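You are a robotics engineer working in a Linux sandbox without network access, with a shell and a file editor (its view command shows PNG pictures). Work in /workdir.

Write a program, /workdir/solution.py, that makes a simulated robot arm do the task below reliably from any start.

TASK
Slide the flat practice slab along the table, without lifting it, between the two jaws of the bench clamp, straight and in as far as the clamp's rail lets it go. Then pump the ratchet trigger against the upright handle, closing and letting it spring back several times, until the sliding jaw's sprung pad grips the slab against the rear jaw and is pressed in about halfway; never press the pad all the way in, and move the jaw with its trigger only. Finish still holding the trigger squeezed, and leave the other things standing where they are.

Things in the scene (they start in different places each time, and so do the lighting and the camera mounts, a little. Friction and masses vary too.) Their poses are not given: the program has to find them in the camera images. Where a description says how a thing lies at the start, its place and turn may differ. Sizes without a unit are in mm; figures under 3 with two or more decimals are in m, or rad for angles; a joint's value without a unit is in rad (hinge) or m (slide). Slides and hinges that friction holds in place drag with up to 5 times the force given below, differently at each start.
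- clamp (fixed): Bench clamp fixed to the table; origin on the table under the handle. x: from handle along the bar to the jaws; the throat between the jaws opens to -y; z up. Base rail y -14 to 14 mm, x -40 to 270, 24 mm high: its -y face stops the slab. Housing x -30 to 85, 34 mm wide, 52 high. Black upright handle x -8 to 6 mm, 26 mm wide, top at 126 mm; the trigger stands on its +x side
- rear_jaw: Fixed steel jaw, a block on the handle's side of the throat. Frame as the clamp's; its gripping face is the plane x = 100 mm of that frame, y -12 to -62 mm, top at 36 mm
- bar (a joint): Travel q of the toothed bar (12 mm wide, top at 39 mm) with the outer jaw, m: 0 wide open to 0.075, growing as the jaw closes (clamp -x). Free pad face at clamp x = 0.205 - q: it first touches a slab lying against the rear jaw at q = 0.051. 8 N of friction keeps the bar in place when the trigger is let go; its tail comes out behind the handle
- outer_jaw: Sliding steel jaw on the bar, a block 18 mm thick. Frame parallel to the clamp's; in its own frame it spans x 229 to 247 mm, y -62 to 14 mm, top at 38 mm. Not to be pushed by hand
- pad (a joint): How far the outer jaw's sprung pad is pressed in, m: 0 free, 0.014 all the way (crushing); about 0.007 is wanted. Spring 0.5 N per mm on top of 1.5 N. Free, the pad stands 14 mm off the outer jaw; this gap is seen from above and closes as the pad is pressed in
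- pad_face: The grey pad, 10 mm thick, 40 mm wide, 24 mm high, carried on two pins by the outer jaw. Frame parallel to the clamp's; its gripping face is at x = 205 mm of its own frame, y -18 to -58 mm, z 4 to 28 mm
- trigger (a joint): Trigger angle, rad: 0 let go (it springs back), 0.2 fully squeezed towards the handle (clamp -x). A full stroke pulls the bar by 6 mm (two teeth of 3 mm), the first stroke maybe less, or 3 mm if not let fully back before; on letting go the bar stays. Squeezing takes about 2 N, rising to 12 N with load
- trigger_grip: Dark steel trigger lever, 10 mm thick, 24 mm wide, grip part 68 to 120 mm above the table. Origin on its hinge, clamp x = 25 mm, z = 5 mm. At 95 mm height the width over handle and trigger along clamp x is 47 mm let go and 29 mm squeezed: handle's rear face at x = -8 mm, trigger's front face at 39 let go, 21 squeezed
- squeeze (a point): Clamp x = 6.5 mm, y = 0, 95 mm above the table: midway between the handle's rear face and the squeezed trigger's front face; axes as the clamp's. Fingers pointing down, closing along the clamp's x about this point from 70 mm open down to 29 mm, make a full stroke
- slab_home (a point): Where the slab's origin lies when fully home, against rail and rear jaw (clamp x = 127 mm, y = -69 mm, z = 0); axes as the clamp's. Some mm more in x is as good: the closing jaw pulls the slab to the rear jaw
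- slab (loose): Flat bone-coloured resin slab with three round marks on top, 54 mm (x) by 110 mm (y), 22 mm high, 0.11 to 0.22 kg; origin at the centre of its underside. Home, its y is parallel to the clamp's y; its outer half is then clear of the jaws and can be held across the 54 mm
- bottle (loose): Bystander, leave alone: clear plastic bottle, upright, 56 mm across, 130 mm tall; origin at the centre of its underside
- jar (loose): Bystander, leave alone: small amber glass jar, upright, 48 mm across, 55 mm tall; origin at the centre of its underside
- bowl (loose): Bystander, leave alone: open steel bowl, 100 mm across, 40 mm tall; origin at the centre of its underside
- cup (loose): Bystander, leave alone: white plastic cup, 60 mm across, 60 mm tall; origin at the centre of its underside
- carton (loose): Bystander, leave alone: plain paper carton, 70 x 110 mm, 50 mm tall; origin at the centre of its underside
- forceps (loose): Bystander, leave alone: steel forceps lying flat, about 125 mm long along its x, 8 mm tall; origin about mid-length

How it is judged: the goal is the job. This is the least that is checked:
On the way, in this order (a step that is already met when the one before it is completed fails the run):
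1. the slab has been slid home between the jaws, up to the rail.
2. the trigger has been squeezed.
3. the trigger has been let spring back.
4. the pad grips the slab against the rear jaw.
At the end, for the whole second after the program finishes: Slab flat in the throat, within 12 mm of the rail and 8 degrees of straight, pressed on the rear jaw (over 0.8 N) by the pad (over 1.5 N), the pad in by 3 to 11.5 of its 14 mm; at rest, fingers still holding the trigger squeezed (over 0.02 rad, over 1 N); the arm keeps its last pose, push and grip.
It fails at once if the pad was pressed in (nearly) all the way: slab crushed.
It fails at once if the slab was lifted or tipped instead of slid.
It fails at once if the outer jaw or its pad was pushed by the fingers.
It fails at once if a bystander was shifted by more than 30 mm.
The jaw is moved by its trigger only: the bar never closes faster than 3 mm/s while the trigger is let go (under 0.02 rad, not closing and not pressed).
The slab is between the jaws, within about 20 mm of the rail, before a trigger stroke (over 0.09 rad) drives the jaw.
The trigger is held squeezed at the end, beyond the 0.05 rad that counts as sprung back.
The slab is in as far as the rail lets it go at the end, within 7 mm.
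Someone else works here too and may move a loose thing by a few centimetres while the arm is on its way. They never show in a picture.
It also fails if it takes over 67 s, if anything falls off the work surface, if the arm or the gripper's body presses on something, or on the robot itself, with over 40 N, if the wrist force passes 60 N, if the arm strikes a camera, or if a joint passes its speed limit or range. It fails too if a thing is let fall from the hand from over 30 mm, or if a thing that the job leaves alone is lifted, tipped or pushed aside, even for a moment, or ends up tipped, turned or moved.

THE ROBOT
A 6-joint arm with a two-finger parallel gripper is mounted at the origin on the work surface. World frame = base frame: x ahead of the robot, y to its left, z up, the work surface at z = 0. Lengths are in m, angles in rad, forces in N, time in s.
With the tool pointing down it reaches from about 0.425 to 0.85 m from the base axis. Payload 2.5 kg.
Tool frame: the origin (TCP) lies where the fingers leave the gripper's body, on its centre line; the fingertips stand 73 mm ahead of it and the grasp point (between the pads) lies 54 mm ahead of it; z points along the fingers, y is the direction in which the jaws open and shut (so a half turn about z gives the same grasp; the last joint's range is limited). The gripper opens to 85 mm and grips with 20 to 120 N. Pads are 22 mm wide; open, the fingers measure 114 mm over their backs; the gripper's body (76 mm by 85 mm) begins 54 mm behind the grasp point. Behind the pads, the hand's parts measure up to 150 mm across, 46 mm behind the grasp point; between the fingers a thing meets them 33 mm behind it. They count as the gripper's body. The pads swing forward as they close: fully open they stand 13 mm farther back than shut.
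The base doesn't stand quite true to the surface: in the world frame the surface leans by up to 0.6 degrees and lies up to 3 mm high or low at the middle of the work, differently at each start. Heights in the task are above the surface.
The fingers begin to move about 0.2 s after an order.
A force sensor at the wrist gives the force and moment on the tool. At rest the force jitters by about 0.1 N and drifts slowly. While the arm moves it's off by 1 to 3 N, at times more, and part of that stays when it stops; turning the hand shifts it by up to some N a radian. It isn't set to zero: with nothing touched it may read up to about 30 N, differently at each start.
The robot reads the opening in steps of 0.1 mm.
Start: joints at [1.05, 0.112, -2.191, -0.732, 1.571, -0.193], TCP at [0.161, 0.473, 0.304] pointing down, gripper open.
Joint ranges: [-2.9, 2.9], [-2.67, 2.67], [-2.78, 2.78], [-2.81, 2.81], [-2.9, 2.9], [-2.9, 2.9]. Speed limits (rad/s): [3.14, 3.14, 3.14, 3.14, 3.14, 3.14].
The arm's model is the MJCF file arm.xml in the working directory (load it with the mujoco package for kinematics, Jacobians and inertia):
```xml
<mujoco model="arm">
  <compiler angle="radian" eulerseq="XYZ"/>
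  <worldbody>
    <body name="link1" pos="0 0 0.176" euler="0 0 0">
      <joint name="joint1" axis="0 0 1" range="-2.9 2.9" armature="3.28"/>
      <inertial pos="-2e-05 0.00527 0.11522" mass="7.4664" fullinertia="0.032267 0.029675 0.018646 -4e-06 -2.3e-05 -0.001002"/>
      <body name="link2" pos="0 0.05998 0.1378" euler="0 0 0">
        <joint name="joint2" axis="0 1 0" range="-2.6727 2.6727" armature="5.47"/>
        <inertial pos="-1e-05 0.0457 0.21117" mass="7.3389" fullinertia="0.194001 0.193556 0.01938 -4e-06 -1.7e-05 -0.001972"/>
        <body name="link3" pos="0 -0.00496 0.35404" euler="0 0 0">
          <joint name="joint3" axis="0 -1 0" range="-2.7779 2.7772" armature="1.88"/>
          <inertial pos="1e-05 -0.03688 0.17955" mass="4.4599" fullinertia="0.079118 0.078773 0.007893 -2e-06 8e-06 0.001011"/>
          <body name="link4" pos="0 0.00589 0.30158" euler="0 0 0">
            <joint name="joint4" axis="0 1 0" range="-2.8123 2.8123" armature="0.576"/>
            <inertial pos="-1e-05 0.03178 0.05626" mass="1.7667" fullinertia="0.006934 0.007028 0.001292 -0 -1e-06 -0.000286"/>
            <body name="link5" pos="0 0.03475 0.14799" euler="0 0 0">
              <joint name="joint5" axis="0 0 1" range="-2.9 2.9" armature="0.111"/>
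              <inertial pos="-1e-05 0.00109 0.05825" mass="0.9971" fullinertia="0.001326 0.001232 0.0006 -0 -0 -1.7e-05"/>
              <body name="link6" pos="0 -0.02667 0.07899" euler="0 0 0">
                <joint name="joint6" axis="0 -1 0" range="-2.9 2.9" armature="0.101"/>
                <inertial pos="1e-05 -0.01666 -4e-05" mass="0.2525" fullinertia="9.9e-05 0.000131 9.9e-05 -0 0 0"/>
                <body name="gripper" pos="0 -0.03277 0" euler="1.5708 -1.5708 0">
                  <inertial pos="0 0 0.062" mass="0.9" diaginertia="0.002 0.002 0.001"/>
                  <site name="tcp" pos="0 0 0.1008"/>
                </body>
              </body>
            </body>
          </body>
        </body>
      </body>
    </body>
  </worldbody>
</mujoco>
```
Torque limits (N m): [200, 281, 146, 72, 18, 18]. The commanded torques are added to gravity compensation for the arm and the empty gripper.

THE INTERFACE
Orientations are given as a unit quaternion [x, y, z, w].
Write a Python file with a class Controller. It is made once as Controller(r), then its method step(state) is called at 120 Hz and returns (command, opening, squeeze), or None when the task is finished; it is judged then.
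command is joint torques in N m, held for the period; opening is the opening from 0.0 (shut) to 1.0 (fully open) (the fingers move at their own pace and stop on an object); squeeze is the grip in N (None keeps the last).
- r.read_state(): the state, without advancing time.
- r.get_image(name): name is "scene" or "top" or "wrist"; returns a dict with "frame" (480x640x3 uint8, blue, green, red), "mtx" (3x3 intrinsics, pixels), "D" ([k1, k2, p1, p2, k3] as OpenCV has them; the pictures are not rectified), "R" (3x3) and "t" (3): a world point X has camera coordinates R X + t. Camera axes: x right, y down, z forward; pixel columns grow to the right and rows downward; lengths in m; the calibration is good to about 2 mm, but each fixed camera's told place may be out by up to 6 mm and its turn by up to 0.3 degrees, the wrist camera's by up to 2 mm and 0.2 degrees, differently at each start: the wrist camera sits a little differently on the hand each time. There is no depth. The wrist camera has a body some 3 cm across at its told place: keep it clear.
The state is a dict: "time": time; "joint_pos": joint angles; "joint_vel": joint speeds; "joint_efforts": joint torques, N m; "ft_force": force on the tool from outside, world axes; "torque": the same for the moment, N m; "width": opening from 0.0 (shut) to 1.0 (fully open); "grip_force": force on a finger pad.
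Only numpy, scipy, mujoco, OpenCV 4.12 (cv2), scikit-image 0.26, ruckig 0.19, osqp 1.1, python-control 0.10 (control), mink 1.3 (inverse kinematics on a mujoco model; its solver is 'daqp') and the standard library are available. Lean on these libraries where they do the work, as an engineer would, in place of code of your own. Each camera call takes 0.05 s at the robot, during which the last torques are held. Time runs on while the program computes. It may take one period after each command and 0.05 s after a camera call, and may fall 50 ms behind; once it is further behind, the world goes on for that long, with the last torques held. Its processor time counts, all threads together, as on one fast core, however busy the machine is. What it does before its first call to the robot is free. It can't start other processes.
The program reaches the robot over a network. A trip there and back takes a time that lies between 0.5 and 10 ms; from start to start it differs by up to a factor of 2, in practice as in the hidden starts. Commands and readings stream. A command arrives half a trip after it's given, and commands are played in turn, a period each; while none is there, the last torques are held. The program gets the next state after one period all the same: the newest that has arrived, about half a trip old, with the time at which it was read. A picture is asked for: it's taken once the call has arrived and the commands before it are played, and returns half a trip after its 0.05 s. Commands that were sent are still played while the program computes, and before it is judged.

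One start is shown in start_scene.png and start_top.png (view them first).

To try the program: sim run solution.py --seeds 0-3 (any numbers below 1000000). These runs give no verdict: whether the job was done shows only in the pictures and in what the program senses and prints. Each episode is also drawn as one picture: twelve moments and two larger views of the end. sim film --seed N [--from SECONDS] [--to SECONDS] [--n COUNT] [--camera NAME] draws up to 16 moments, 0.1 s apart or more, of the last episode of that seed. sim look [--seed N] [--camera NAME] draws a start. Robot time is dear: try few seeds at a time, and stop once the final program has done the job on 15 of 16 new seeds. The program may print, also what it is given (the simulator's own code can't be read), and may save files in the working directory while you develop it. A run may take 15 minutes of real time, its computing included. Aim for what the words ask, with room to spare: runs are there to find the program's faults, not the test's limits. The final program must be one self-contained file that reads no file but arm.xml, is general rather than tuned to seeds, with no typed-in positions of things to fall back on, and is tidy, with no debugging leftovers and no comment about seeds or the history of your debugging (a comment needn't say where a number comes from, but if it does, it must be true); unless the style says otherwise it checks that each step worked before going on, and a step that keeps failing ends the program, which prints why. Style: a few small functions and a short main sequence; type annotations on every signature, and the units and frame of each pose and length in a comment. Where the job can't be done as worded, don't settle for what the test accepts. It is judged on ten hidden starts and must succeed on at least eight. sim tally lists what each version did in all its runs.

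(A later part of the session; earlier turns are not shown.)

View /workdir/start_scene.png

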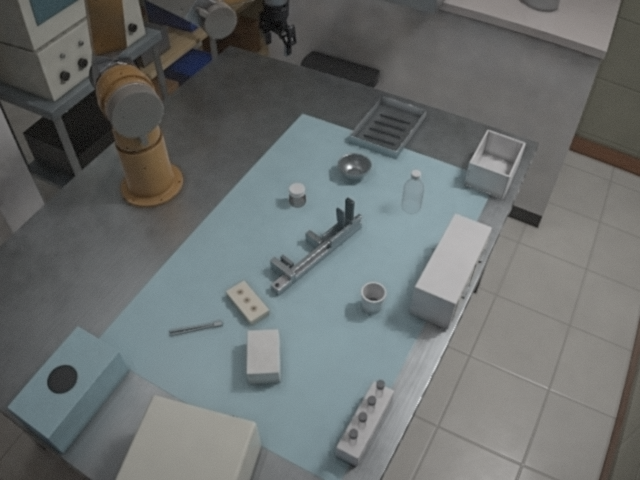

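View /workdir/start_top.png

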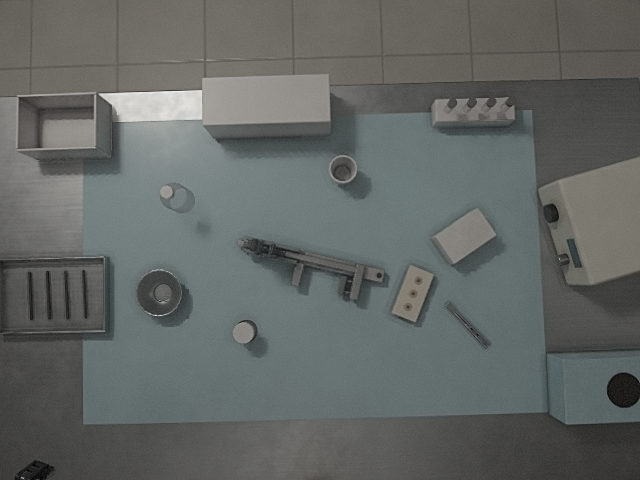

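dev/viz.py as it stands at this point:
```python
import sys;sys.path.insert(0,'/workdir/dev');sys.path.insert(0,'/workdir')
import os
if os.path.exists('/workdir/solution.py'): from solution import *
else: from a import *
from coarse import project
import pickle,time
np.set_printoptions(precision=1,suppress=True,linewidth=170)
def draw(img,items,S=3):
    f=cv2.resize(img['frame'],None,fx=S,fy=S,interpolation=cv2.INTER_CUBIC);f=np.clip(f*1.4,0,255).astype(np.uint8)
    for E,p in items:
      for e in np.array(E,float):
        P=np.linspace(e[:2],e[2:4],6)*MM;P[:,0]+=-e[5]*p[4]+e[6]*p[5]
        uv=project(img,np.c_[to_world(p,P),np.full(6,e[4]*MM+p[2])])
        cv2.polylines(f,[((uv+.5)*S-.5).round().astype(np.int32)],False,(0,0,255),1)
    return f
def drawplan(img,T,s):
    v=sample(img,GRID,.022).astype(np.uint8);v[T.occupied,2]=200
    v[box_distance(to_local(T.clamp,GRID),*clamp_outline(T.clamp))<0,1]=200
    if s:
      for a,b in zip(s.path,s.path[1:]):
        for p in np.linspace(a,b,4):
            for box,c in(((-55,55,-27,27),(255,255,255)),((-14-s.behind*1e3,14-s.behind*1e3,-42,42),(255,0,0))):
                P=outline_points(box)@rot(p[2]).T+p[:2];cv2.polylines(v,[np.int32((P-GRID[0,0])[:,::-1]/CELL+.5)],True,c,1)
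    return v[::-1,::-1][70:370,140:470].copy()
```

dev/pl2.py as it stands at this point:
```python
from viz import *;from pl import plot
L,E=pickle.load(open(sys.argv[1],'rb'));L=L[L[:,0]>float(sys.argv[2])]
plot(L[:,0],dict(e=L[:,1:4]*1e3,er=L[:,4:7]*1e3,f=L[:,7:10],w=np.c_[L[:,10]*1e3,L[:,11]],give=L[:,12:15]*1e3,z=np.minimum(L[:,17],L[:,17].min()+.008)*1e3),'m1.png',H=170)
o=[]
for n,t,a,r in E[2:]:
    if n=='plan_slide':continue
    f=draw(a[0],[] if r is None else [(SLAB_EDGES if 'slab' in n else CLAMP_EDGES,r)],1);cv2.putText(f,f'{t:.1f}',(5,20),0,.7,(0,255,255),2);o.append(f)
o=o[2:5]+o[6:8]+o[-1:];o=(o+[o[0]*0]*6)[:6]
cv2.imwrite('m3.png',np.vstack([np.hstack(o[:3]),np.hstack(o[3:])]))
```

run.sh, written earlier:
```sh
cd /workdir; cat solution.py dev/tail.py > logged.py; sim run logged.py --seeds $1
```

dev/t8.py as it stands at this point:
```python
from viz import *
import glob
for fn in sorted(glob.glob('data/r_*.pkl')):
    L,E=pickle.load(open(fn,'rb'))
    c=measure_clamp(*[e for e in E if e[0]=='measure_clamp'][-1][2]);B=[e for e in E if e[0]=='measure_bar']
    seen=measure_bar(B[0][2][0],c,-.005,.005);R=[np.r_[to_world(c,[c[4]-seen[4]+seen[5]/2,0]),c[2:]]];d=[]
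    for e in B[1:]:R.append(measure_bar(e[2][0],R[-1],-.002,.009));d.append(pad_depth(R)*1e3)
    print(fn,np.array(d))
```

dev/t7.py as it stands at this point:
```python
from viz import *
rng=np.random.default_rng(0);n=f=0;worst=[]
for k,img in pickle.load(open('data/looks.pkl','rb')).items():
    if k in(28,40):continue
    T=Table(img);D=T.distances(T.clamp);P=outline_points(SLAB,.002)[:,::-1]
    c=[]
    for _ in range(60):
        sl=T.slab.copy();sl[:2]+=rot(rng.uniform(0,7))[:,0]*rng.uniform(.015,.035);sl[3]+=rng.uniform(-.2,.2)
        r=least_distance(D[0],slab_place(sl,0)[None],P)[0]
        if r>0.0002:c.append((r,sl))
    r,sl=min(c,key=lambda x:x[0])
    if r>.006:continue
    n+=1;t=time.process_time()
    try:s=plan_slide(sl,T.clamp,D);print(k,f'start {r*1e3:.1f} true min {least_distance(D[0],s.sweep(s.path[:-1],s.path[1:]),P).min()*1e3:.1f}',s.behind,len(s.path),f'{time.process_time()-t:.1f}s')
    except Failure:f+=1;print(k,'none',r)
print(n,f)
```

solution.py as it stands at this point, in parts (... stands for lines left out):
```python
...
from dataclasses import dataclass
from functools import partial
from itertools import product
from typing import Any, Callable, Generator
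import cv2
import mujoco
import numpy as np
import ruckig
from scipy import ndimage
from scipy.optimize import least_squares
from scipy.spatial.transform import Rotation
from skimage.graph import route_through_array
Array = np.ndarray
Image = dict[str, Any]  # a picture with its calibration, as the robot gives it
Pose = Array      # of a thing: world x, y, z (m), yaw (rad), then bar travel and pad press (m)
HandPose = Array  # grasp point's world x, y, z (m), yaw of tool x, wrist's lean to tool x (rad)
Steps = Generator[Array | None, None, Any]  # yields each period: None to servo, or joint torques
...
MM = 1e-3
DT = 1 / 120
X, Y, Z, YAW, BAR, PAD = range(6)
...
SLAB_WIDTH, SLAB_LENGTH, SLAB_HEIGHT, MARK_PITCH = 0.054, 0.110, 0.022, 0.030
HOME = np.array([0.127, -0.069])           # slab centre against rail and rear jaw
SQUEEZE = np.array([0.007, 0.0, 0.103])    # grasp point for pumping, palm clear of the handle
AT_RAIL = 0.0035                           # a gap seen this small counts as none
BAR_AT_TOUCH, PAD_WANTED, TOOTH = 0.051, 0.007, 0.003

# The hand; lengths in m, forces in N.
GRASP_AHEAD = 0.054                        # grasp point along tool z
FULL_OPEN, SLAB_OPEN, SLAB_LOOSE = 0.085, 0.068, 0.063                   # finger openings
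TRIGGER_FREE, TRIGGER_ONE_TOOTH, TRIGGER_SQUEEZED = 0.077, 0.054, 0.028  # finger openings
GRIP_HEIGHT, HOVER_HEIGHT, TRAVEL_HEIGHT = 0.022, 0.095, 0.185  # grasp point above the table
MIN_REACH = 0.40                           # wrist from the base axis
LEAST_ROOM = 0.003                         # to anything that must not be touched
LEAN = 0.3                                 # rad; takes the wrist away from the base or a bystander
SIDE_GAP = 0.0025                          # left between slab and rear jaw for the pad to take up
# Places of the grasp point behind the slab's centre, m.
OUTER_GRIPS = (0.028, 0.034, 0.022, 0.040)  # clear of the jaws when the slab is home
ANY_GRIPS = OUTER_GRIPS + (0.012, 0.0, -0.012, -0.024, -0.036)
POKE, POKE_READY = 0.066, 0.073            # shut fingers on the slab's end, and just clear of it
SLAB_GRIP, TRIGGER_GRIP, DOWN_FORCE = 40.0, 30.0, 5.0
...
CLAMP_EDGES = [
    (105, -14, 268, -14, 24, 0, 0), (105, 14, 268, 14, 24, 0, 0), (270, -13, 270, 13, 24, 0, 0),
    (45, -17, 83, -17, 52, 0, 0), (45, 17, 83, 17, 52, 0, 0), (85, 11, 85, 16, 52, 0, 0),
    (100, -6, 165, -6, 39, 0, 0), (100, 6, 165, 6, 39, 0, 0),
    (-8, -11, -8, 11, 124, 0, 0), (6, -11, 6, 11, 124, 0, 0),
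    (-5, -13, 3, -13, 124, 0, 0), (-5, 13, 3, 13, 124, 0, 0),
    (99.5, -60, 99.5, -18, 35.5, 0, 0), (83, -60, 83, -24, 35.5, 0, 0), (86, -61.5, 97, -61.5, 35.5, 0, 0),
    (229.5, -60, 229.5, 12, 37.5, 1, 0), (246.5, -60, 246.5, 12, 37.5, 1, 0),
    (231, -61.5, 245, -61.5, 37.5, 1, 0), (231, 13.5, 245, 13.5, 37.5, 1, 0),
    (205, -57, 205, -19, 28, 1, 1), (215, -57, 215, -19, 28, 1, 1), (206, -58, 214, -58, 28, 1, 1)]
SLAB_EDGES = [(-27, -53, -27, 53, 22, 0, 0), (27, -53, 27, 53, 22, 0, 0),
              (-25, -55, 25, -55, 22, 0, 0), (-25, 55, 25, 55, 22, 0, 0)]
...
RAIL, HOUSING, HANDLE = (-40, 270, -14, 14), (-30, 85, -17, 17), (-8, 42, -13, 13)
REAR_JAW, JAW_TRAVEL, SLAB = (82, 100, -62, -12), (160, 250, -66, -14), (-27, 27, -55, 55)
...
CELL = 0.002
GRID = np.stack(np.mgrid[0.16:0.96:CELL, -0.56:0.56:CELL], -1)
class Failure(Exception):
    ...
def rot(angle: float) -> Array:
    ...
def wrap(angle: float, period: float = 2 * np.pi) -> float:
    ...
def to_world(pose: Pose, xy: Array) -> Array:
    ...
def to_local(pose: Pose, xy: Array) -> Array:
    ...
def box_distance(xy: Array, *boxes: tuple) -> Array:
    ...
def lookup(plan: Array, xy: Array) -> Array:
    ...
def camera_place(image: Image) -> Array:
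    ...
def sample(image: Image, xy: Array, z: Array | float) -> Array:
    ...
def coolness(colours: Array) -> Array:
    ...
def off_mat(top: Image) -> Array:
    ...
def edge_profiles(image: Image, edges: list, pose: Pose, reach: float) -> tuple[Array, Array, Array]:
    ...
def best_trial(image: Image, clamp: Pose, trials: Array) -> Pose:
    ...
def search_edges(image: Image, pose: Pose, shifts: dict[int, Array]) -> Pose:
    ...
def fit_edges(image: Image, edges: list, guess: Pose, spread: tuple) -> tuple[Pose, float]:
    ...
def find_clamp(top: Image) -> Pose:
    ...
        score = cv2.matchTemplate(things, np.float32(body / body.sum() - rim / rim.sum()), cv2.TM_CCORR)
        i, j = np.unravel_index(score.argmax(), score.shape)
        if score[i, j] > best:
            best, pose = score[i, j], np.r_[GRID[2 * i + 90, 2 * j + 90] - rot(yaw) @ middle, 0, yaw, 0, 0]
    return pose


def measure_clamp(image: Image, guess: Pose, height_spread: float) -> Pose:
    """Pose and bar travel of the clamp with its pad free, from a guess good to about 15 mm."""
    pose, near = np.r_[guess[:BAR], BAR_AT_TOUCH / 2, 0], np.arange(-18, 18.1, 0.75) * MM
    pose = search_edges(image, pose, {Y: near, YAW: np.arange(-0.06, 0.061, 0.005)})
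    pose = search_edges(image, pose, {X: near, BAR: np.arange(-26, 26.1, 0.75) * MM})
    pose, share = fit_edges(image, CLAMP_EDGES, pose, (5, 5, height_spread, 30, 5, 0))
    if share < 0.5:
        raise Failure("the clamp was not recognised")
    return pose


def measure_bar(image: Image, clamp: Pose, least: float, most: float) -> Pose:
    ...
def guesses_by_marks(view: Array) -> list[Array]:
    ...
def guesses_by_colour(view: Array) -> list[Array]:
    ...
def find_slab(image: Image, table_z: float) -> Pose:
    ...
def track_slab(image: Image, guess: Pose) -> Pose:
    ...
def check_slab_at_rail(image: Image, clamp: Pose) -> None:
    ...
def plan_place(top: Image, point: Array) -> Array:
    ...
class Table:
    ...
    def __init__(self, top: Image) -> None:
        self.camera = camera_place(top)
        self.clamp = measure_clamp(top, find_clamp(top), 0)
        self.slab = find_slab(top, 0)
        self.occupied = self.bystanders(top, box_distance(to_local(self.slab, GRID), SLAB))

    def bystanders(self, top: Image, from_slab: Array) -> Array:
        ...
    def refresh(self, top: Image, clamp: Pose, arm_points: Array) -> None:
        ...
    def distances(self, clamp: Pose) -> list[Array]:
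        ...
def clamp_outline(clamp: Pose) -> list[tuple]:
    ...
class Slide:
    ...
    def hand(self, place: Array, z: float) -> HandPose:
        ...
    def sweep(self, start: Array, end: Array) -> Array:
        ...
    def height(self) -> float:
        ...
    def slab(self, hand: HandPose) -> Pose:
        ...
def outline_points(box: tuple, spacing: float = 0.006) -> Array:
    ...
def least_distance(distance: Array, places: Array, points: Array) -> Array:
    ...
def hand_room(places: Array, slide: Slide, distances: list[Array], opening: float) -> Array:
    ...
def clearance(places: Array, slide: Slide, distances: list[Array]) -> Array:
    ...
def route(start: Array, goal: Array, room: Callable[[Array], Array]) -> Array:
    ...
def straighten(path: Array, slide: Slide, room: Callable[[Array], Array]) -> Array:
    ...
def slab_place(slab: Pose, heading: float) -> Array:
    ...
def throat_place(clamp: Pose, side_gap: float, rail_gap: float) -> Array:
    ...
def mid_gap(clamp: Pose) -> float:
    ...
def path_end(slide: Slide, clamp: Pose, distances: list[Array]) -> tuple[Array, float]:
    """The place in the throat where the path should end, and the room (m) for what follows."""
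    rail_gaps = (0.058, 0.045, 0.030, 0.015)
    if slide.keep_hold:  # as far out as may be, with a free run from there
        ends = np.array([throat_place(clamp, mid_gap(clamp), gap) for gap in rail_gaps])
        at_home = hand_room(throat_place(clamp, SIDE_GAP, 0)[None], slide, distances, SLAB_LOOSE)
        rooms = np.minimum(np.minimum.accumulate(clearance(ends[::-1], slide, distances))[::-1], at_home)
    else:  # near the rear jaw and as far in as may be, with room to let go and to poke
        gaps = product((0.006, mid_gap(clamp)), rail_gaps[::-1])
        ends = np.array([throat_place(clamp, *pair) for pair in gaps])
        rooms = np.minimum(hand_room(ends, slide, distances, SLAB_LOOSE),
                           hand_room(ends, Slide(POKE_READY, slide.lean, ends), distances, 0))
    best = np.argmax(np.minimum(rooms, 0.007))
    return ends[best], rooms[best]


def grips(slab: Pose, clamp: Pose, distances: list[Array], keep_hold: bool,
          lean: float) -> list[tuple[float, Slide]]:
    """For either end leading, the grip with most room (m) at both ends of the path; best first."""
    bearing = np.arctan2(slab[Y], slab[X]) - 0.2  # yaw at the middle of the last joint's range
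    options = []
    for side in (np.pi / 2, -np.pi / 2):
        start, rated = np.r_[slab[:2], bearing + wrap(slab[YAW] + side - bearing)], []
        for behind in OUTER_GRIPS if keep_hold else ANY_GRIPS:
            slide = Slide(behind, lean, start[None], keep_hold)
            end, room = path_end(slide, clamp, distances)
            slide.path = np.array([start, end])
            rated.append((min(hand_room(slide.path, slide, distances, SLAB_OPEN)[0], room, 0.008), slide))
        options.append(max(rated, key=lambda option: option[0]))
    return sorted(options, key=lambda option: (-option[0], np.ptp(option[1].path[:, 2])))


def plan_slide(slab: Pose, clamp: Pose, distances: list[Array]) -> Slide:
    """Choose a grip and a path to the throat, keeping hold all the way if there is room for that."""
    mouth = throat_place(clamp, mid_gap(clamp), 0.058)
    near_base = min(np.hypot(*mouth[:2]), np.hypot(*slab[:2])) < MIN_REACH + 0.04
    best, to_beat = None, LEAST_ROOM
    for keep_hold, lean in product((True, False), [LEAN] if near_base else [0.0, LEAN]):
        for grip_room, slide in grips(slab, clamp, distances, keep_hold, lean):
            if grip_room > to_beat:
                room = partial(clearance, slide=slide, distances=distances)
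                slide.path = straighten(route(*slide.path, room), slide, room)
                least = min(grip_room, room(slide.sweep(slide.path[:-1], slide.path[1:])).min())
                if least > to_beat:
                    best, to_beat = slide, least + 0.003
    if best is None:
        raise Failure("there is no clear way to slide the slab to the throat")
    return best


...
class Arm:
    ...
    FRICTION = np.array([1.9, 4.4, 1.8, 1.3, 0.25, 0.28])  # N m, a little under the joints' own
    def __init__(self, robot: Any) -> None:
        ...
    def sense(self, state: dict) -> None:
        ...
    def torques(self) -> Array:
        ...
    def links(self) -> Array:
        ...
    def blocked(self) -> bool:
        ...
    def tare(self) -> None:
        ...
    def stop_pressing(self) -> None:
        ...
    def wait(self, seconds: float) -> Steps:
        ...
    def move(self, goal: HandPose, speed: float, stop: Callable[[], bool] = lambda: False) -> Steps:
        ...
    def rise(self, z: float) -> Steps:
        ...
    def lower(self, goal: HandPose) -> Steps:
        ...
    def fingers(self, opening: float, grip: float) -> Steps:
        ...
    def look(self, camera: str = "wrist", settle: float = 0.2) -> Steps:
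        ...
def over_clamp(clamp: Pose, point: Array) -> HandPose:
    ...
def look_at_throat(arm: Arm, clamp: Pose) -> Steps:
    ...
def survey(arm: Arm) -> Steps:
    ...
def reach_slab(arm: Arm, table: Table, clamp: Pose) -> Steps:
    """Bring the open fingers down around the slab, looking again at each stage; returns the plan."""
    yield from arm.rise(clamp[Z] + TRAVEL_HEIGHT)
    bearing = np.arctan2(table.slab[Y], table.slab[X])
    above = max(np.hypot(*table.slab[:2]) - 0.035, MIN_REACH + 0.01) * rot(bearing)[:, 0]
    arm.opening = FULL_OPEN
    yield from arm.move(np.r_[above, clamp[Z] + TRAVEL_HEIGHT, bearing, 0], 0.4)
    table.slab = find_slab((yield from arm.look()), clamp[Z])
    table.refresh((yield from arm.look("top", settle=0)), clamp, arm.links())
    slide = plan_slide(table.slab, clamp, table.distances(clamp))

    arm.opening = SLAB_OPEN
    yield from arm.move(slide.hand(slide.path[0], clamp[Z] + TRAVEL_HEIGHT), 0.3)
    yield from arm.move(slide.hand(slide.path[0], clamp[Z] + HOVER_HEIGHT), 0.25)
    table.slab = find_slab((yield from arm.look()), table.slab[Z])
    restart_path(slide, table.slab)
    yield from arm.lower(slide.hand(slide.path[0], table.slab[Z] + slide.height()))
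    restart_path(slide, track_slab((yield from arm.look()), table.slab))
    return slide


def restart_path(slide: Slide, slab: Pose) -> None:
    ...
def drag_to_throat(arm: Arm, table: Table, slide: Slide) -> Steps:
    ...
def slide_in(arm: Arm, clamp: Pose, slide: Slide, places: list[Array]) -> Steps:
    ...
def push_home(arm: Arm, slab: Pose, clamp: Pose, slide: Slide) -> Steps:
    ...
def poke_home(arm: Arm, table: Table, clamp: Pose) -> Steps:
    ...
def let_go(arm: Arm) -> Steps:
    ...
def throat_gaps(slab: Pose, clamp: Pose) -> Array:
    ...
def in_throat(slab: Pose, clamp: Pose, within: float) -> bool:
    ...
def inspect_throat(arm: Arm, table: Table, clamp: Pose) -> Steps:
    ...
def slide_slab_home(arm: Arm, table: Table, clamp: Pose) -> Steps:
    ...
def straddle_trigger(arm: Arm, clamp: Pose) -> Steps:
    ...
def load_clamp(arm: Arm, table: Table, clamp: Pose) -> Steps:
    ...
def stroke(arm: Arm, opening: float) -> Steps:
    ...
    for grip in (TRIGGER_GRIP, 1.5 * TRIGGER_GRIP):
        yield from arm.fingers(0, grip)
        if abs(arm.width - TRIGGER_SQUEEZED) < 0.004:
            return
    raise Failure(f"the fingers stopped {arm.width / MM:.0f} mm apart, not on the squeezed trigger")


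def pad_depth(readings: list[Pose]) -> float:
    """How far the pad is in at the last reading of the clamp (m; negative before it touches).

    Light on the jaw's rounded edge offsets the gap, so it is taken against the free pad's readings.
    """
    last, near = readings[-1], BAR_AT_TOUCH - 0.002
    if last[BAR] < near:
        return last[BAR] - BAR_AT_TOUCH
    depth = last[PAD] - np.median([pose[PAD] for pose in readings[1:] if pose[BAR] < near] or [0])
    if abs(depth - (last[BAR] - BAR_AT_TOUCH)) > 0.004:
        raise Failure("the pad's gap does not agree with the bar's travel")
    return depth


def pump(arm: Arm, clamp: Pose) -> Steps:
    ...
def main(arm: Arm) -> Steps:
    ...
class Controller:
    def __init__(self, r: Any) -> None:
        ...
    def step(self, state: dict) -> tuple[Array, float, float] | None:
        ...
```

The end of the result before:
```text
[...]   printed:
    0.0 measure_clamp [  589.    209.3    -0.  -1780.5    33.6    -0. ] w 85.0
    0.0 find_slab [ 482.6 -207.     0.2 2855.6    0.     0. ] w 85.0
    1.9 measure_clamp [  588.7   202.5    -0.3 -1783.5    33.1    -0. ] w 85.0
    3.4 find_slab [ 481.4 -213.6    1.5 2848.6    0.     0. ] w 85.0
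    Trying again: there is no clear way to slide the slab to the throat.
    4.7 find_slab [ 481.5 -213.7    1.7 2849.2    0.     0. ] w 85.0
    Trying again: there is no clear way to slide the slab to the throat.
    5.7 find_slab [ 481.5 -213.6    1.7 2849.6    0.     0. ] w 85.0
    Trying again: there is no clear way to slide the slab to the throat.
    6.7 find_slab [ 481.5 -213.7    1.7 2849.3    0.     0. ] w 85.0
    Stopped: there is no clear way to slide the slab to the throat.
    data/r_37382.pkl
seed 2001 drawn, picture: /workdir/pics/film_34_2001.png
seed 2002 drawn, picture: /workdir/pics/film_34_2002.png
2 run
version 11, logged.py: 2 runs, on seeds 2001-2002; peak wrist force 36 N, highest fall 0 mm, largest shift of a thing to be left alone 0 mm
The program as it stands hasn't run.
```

```bash
cd /workdir; python - <<'E'
s=open('solution.py').read()
def F(a,b,new):
    global s
    i=s.index(a);j=s.index(b,i);s=s[:i]+new+s[j:]
F("def pad_depth","def main",'''def pad_depth(depth: float, before: Pose, after: Pose, teeth: int) -> float:
    """How far the pad is in (m; negative before it touches) after a stroke meant to pull `teeth`.

    It goes in by what it lags behind the bar. The jaw's rounded edge shows the bar's advance less
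    sharply than the pad shows its own, so an advance near the expected teeth is taken as just that.
    """
    by_bar, advance = after[BAR] - BAR_AT_TOUCH, after[BAR] - before[BAR]
    if by_bar < -TOOTH:
        return by_bar
    pad_advance = advance - (after[PAD] - before[PAD])
    if abs(advance - teeth * TOOTH) < 0.002:
        advance = teeth * TOOTH
    depth = max(depth, 0) + advance - pad_advance
    if abs(depth - max(by_bar, 0)) > 0.004:
        raise Failure("the pad's gap does not agree with the bar's travel")
    return depth


def pump(arm: Arm, clamp: Pose) -> Steps:
    """Pump until the pad is within half a tooth of halfway; returns how far it is in (m)."""
    arm.on_handle = True
    depth, idle_strokes = clamp[BAR] - BAR_AT_TOUCH, 0
    while (teeth := min(round((PAD_WANTED - depth) / TOOTH), 2)) > 0:
        yield from stroke(arm, TRIGGER_FREE if teeth == 2 else TRIGGER_ONE_TOOTH)
        before, clamp = clamp, measure_bar((yield from arm.look(settle=0.05)), clamp, -0.002, 3 * TOOTH)
        depth = pad_depth(depth, before, clamp, teeth)
        idle_strokes += clamp[BAR] - before[BAR] < TOOTH / 3
        if idle_strokes > 1:
            raise Failure("the trigger does not drive the jaw")
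    if teeth < -1:
        raise Failure("the pad went in too far")
    return depth


''')
open('solution.py','w').write(s)
t=open('dev/t8.py').read()
t=t.replace("    seen=","    if not B:continue\n    dp=-1;seen=").replace("d.append(pad_depth(R)*1e3)","dp=pad_depth(dp,R[-2],R[-1],2 if L[(L[:,0]<e[1])&(L[:,0]>e[1]-.95),10].max()>.07 else 1);d.append(dp*1e3)")
open('dev/t8.py','w').write(t)
E
python dev/t8.py
cat > dev/t9.py <<'E'
from viz import *
ims=pickle.load(open('data/looks.pkl','rb'));ims[2002]=pickle.load(open('data/r_37382.pkl','rb'))[1][0][2][0];o=[]
for k in (2002,28,40,8):
    T=Table(ims[k]);D=T.distances(T.clamp);best=(-1,None)
    for kh,lean in product((True,False),(0,.3)):
        for g,s in grips(T.slab,T.clamp,D,kh,lean):
            room=partial(clearance,slide=s,distances=D);s.path=straighten(route(*s.path,room),s,room);r=room(s.sweep(s.path[:-1],s.path[1:])).min()
            print(k,kh,lean,s.behind,throat_gaps(s.path[-1],T.clamp)*1e3,round(g*1e3,1),round(r*1e3,1))
            if min(r,g)>best[0]:best=(min(r,g),s)
    o.append(cv2.resize(drawplan(ims[k],T,best[1]),None,fx=2.4,fy=2.4))
cv2.imwrite('m2.png',np.vstack([np.hstack(o[:2]),np.hstack(o[2:])]))
E
python dev/t9.py
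```

View /workdir/m2.png

```text
data/r_14061.pkl [-11.8  -5.7   1.    6.9]
data/r_248867.pkl [-11.3  -5.9   0.6   6.6]
data/r_251913.pkl [-13.1  -6.9   0.6   6.6]
data/r_382018.pkl [-26.7 -20.8 -14.8  -8.9   0.    4.    7. ]
data/r_387644.pkl [-17.8 -12.   -5.9   1.    7. ]
data/r_397193.pkl [-20.9 -15.   -9.   -3.1   3.7   6.7]
data/r_418154.pkl [-24.  -18.4 -11.9  -6.    0.6   6.6   9.7]
data/r_437947.pkl []
data/r_515226.pkl [-18.2 -12.2  -6.3   0.6   6.6]
data/r_582748.pkl [-18.3 -13.4  -7.4   0.7   6.8]
data/r_663039.pkl [-22.2 -16.1 -10.1  -4.    3.7   9.6]
2002 True 0 0.028 [ 8.7 58. ] 0.0 0.0
2002 True 0 0.028 [ 8.7 58. ] 0.0 0.0
2002 True 0.3 0.028 [ 8.7 58. ] 0.0 0.0
2002 True 0.3 0.028 [ 8.7 58. ] 0.0 0.0
2002 False 0 -0.036 [ 8.7 45. ] 1.6 1.3
2002 False 0 -0.036 [ 8.7 45. ] 1.6 1.3
2002 False 0.3 0.0 [ 6. 15.] 6.2 2.8
2002 False 0.3 0.0 [ 6. 15.] 6.2 2.8
28 True 0 0.028 [12.2 58. ] 0.0 0.0
28 True 0 0.028 [12.2 58. ] 0.0 0.0
28 True 0.3 0.028 [12.2 58. ] 0.0 0.0
28 True 0.3 0.028 [12.2 58. ] 0.0 0.0
28 False 0 -0.036 [ 6. 58.] 8.0 0.0
28 False 0 -0.036 [ 6. 58.] 8.0 0.0
28 False 0.3 -0.024 [ 6. 58.] 4.0 0.0
28 False 0.3 -0.024 [ 6. 58.] 4.0 0.0
40 True 0 0.028 [11.1 30. ] 0.0 -20.9
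40 True 0 0.028 [11.1 30. ] 0.0 -16.9
40 True 0.3 0.028 [11.1 58. ] 0.0 -5.1
40 True 0.3 0.028 [11.1 58. ] 0.0 -5.1
40 False 0 0.028 [ 6. 15.] -12.8 -20.9
40 False 0 0.028 [ 6. 15.] -12.8 -14.0
40 False 0.3 -0.012 [ 6. 30.] 6.0 -12.6
40 False 0.3 -0.012 [ 6. 30.] 6.0 -11.8
8 True 0 0.028 [14.6 58. ] 0.0 1.1
8 True 0 0.028 [14.6 58. ] 0.0 1.1
8 True 0.3 0.022 [14.6 58. ] 2.0 6.4
8 True 0.3 0.022 [14.6 58. ] 2.0 6.4
8 False 0 0.028 [ 6. 15.] -0.7 0.0
8 False 0 0.028 [ 6. 15.] -0.7 0.0
8 False 0.3 0.034 [14.6 58. ] 8.0 11.6
8 False 0.3 0.034 [14.6 58. ] 8.0 11.6
```

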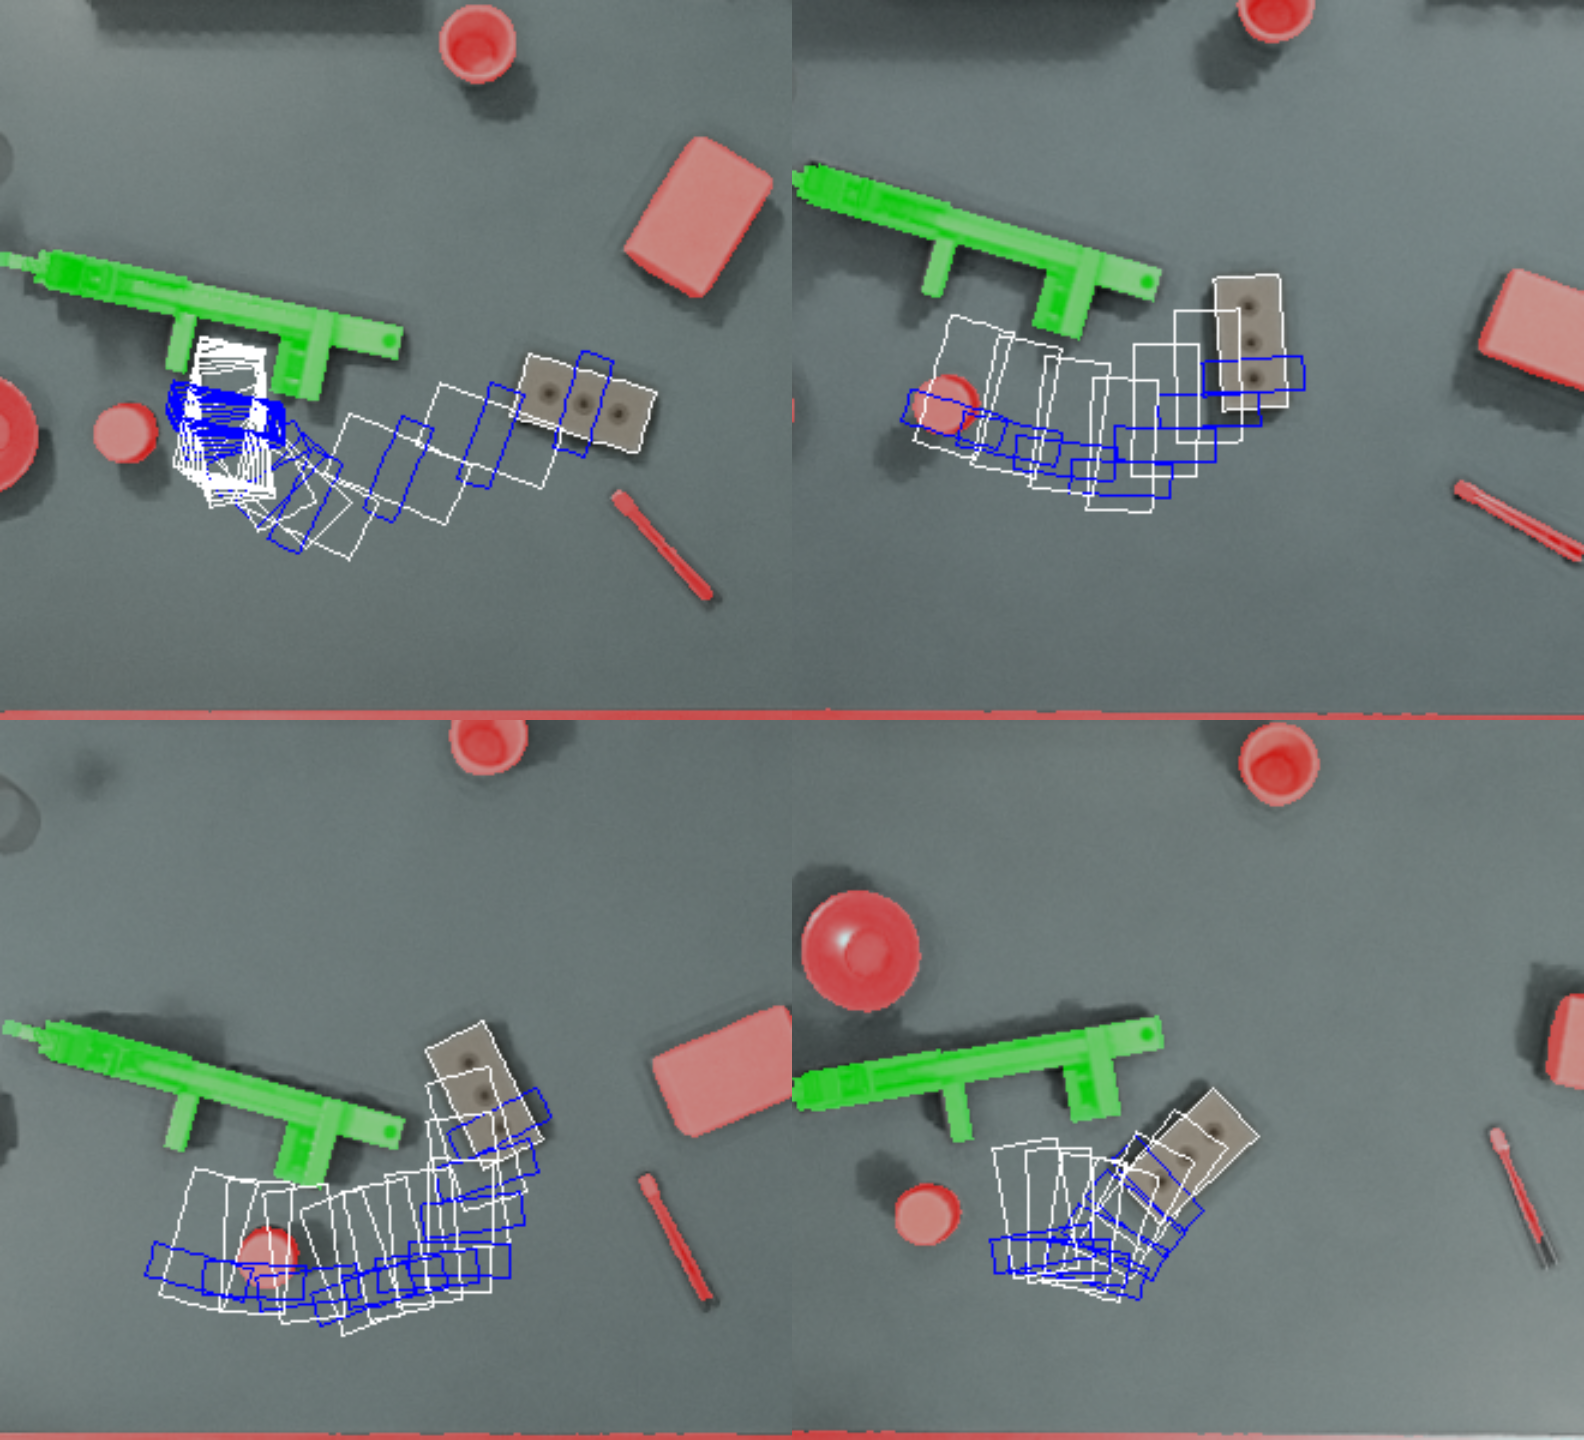

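```bash
cd /workdir; python - <<'E'
s=open('solution.py').read()
def R(a,b):
    global s
    assert a in s,a
    s=s.replace(a,b)
R("LEAST_ROOM = 0.003 ","LEAST_ROOM = 0.0025")
R("    best = np.argmax(np.minimum(rooms, 0.007))\n","    best = np.argmax(rooms >= min(rooms.max(), 0.005))\n")
R("hand_room(slide.path, slide, distances, SLAB_OPEN)[0], room, 0.008), slide))","hand_room(slide.path, slide, distances, SLAB_OPEN)[0], room, 0.008), slide))")
open('solution.py','w').write(s)
E
sh dev/run.sh 8,2002; sim tally | tail -2; python dev/pl2.py data/r_437947.pkl 8; python - <<'E'
import sys;sys.path.insert(0,'dev')
from viz import *
o=[]
for f in ('437947','37382'):
    L,E=pickle.load(open(f'data/r_{f}.pkl','rb'));C=[e for e in E if e[0]=='measure_clamp']
    o.append(np.hstack([e[2][0]['frame'] for e in C[-2:]+[e for e in E if e[0]!='plan_slide'][-1:]]))
cv2.imwrite('m2.png',np.vstack(o))
E
```

View /workdir/m2.png

```text
seed 8: ran (36.45 s, 0.86 s of it while the program computed)
  peaks (forces smoothed over 0.04 s; joint_speed as a share of its limit): {'wrist_N': 30.12, 'joint_speed': 0.45}; upsets: ['slab was moved 16 mm at 2.3 s']
  printed:
    0.0 measure_clamp [  511.5   234.9    -0.  -1400.9    19.9     0. ] w 85.0
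    0.0 find_slab [454.  -54.    0.1 740.    0.    0. ] w 85.0
    1.9 measure_clamp [  511.9   239.2    -1.6 -1398.7    18.2    -0. ] w 85.0
    2.9 find_slab [463.8 -37.1  -0.8 742.6   0.    0. ] w 85.0
    3.0 plan False -0.024 0.3 5
    5.3 find_slab [464.5 -37.1   0.7 742.4   0.    0. ] w 68.0
    7.0 track_slab [464.1 -36.5  -0.2 744.8   0.    0. ] w 68.0
    14.2 find_slab [ 423.    78.5    0.2 1748.     0.     0. ] w 85.0
    14.2 measure_clamp [  512.    239.2    -1.5 -1399.4    18.3    -0. ] w 85.0
    23.7 find_slab [ 468.9   86.8    2.6 1740.7    0.     0. ] w 85.0
    23.7 measure_clamp [  511.9   239.1    -1.4 -1399.     18.4    -0. ] w 85.0
    26.7 measure_bar [  511.9   239.1    -1.4 -1399.     16.5    -0.3] w 85.0
    27.8 measure_bar [  512.2   237.4    -1.4 -1399.     26.3    -0.3] w 27.7
    29.1 measure_bar [  512.2   237.4    -1.4 -1399.     32.6    -0.1] w 27.6
    30.5 measure_bar [  512.2   237.4    -1.4 -1399.     38.3    -0.4] w 27.5
    31.8 measure_bar [  512.2   237.4    -1.4 -1399.     44.5    -0.5] w 27.5
    33.2 measure_bar [  512.2   237.4    -1.4 -1399.     50.5     0.4] w 27.5
    34.5 measure_bar [  512.2   237.4    -1.4 -1399.     56.5     6.3] w 27.6
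    Done: the pad is in by 6.8 mm and the trigger is held.
    data/r_437947.pkl
seed 2002: ran (8.77 s, 2.83 s of it while the program computed)
  peaks (forces smoothed over 0.04 s; joint_speed as a share of its limit): {'wrist_N': 2.29, 'joint_speed': 0.42}
  printed:
    0.0 measure_clamp [  589.    209.3    -0.  -1780.5    33.6    -0. ] w 85.0
    0.0 find_slab [ 482.6 -207.     0.2 2855.6    0.     0. ] w 85.0
    1.9 measure_clamp [  588.7   202.5    -0.3 -1783.5    33.1    -0. ] w 85.0
    3.4 find_slab [ 481.4 -213.6    1.5 2848.6    0.     0. ] w 85.0
    Trying again: there is no clear way to slide the slab to the throat.
    4.7 find_slab [ 481.5 -213.6    1.9 2849.4    0.     0. ] w 85.0
    Trying again: there is no clear way to slide the slab to the throat.
    5.7 find_slab [ 481.5 -213.6    1.7 2849.8    0.     0. ] w 85.0
    Trying again: there is no clear way to slide the slab to the throat.
    6.7 find_slab [ 481.5 -213.7    1.6 2849.1    0.     0. ] w 85.0
    Stopped: there is no clear way to slide the slab to the throat.
    data/r_37382.pkl
seed 8 drawn, picture: /workdir/pics/film_36_8.png
seed 2002 drawn, picture: /workdir/pics/film_36_2002.png
2 run
version 12, logged.py: 2 runs, on seeds 8,2002; peak wrist force 30 N, highest fall 0 mm, largest shift of a thing to be left alone 0 mm
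The program as it stands hasn't run.
```

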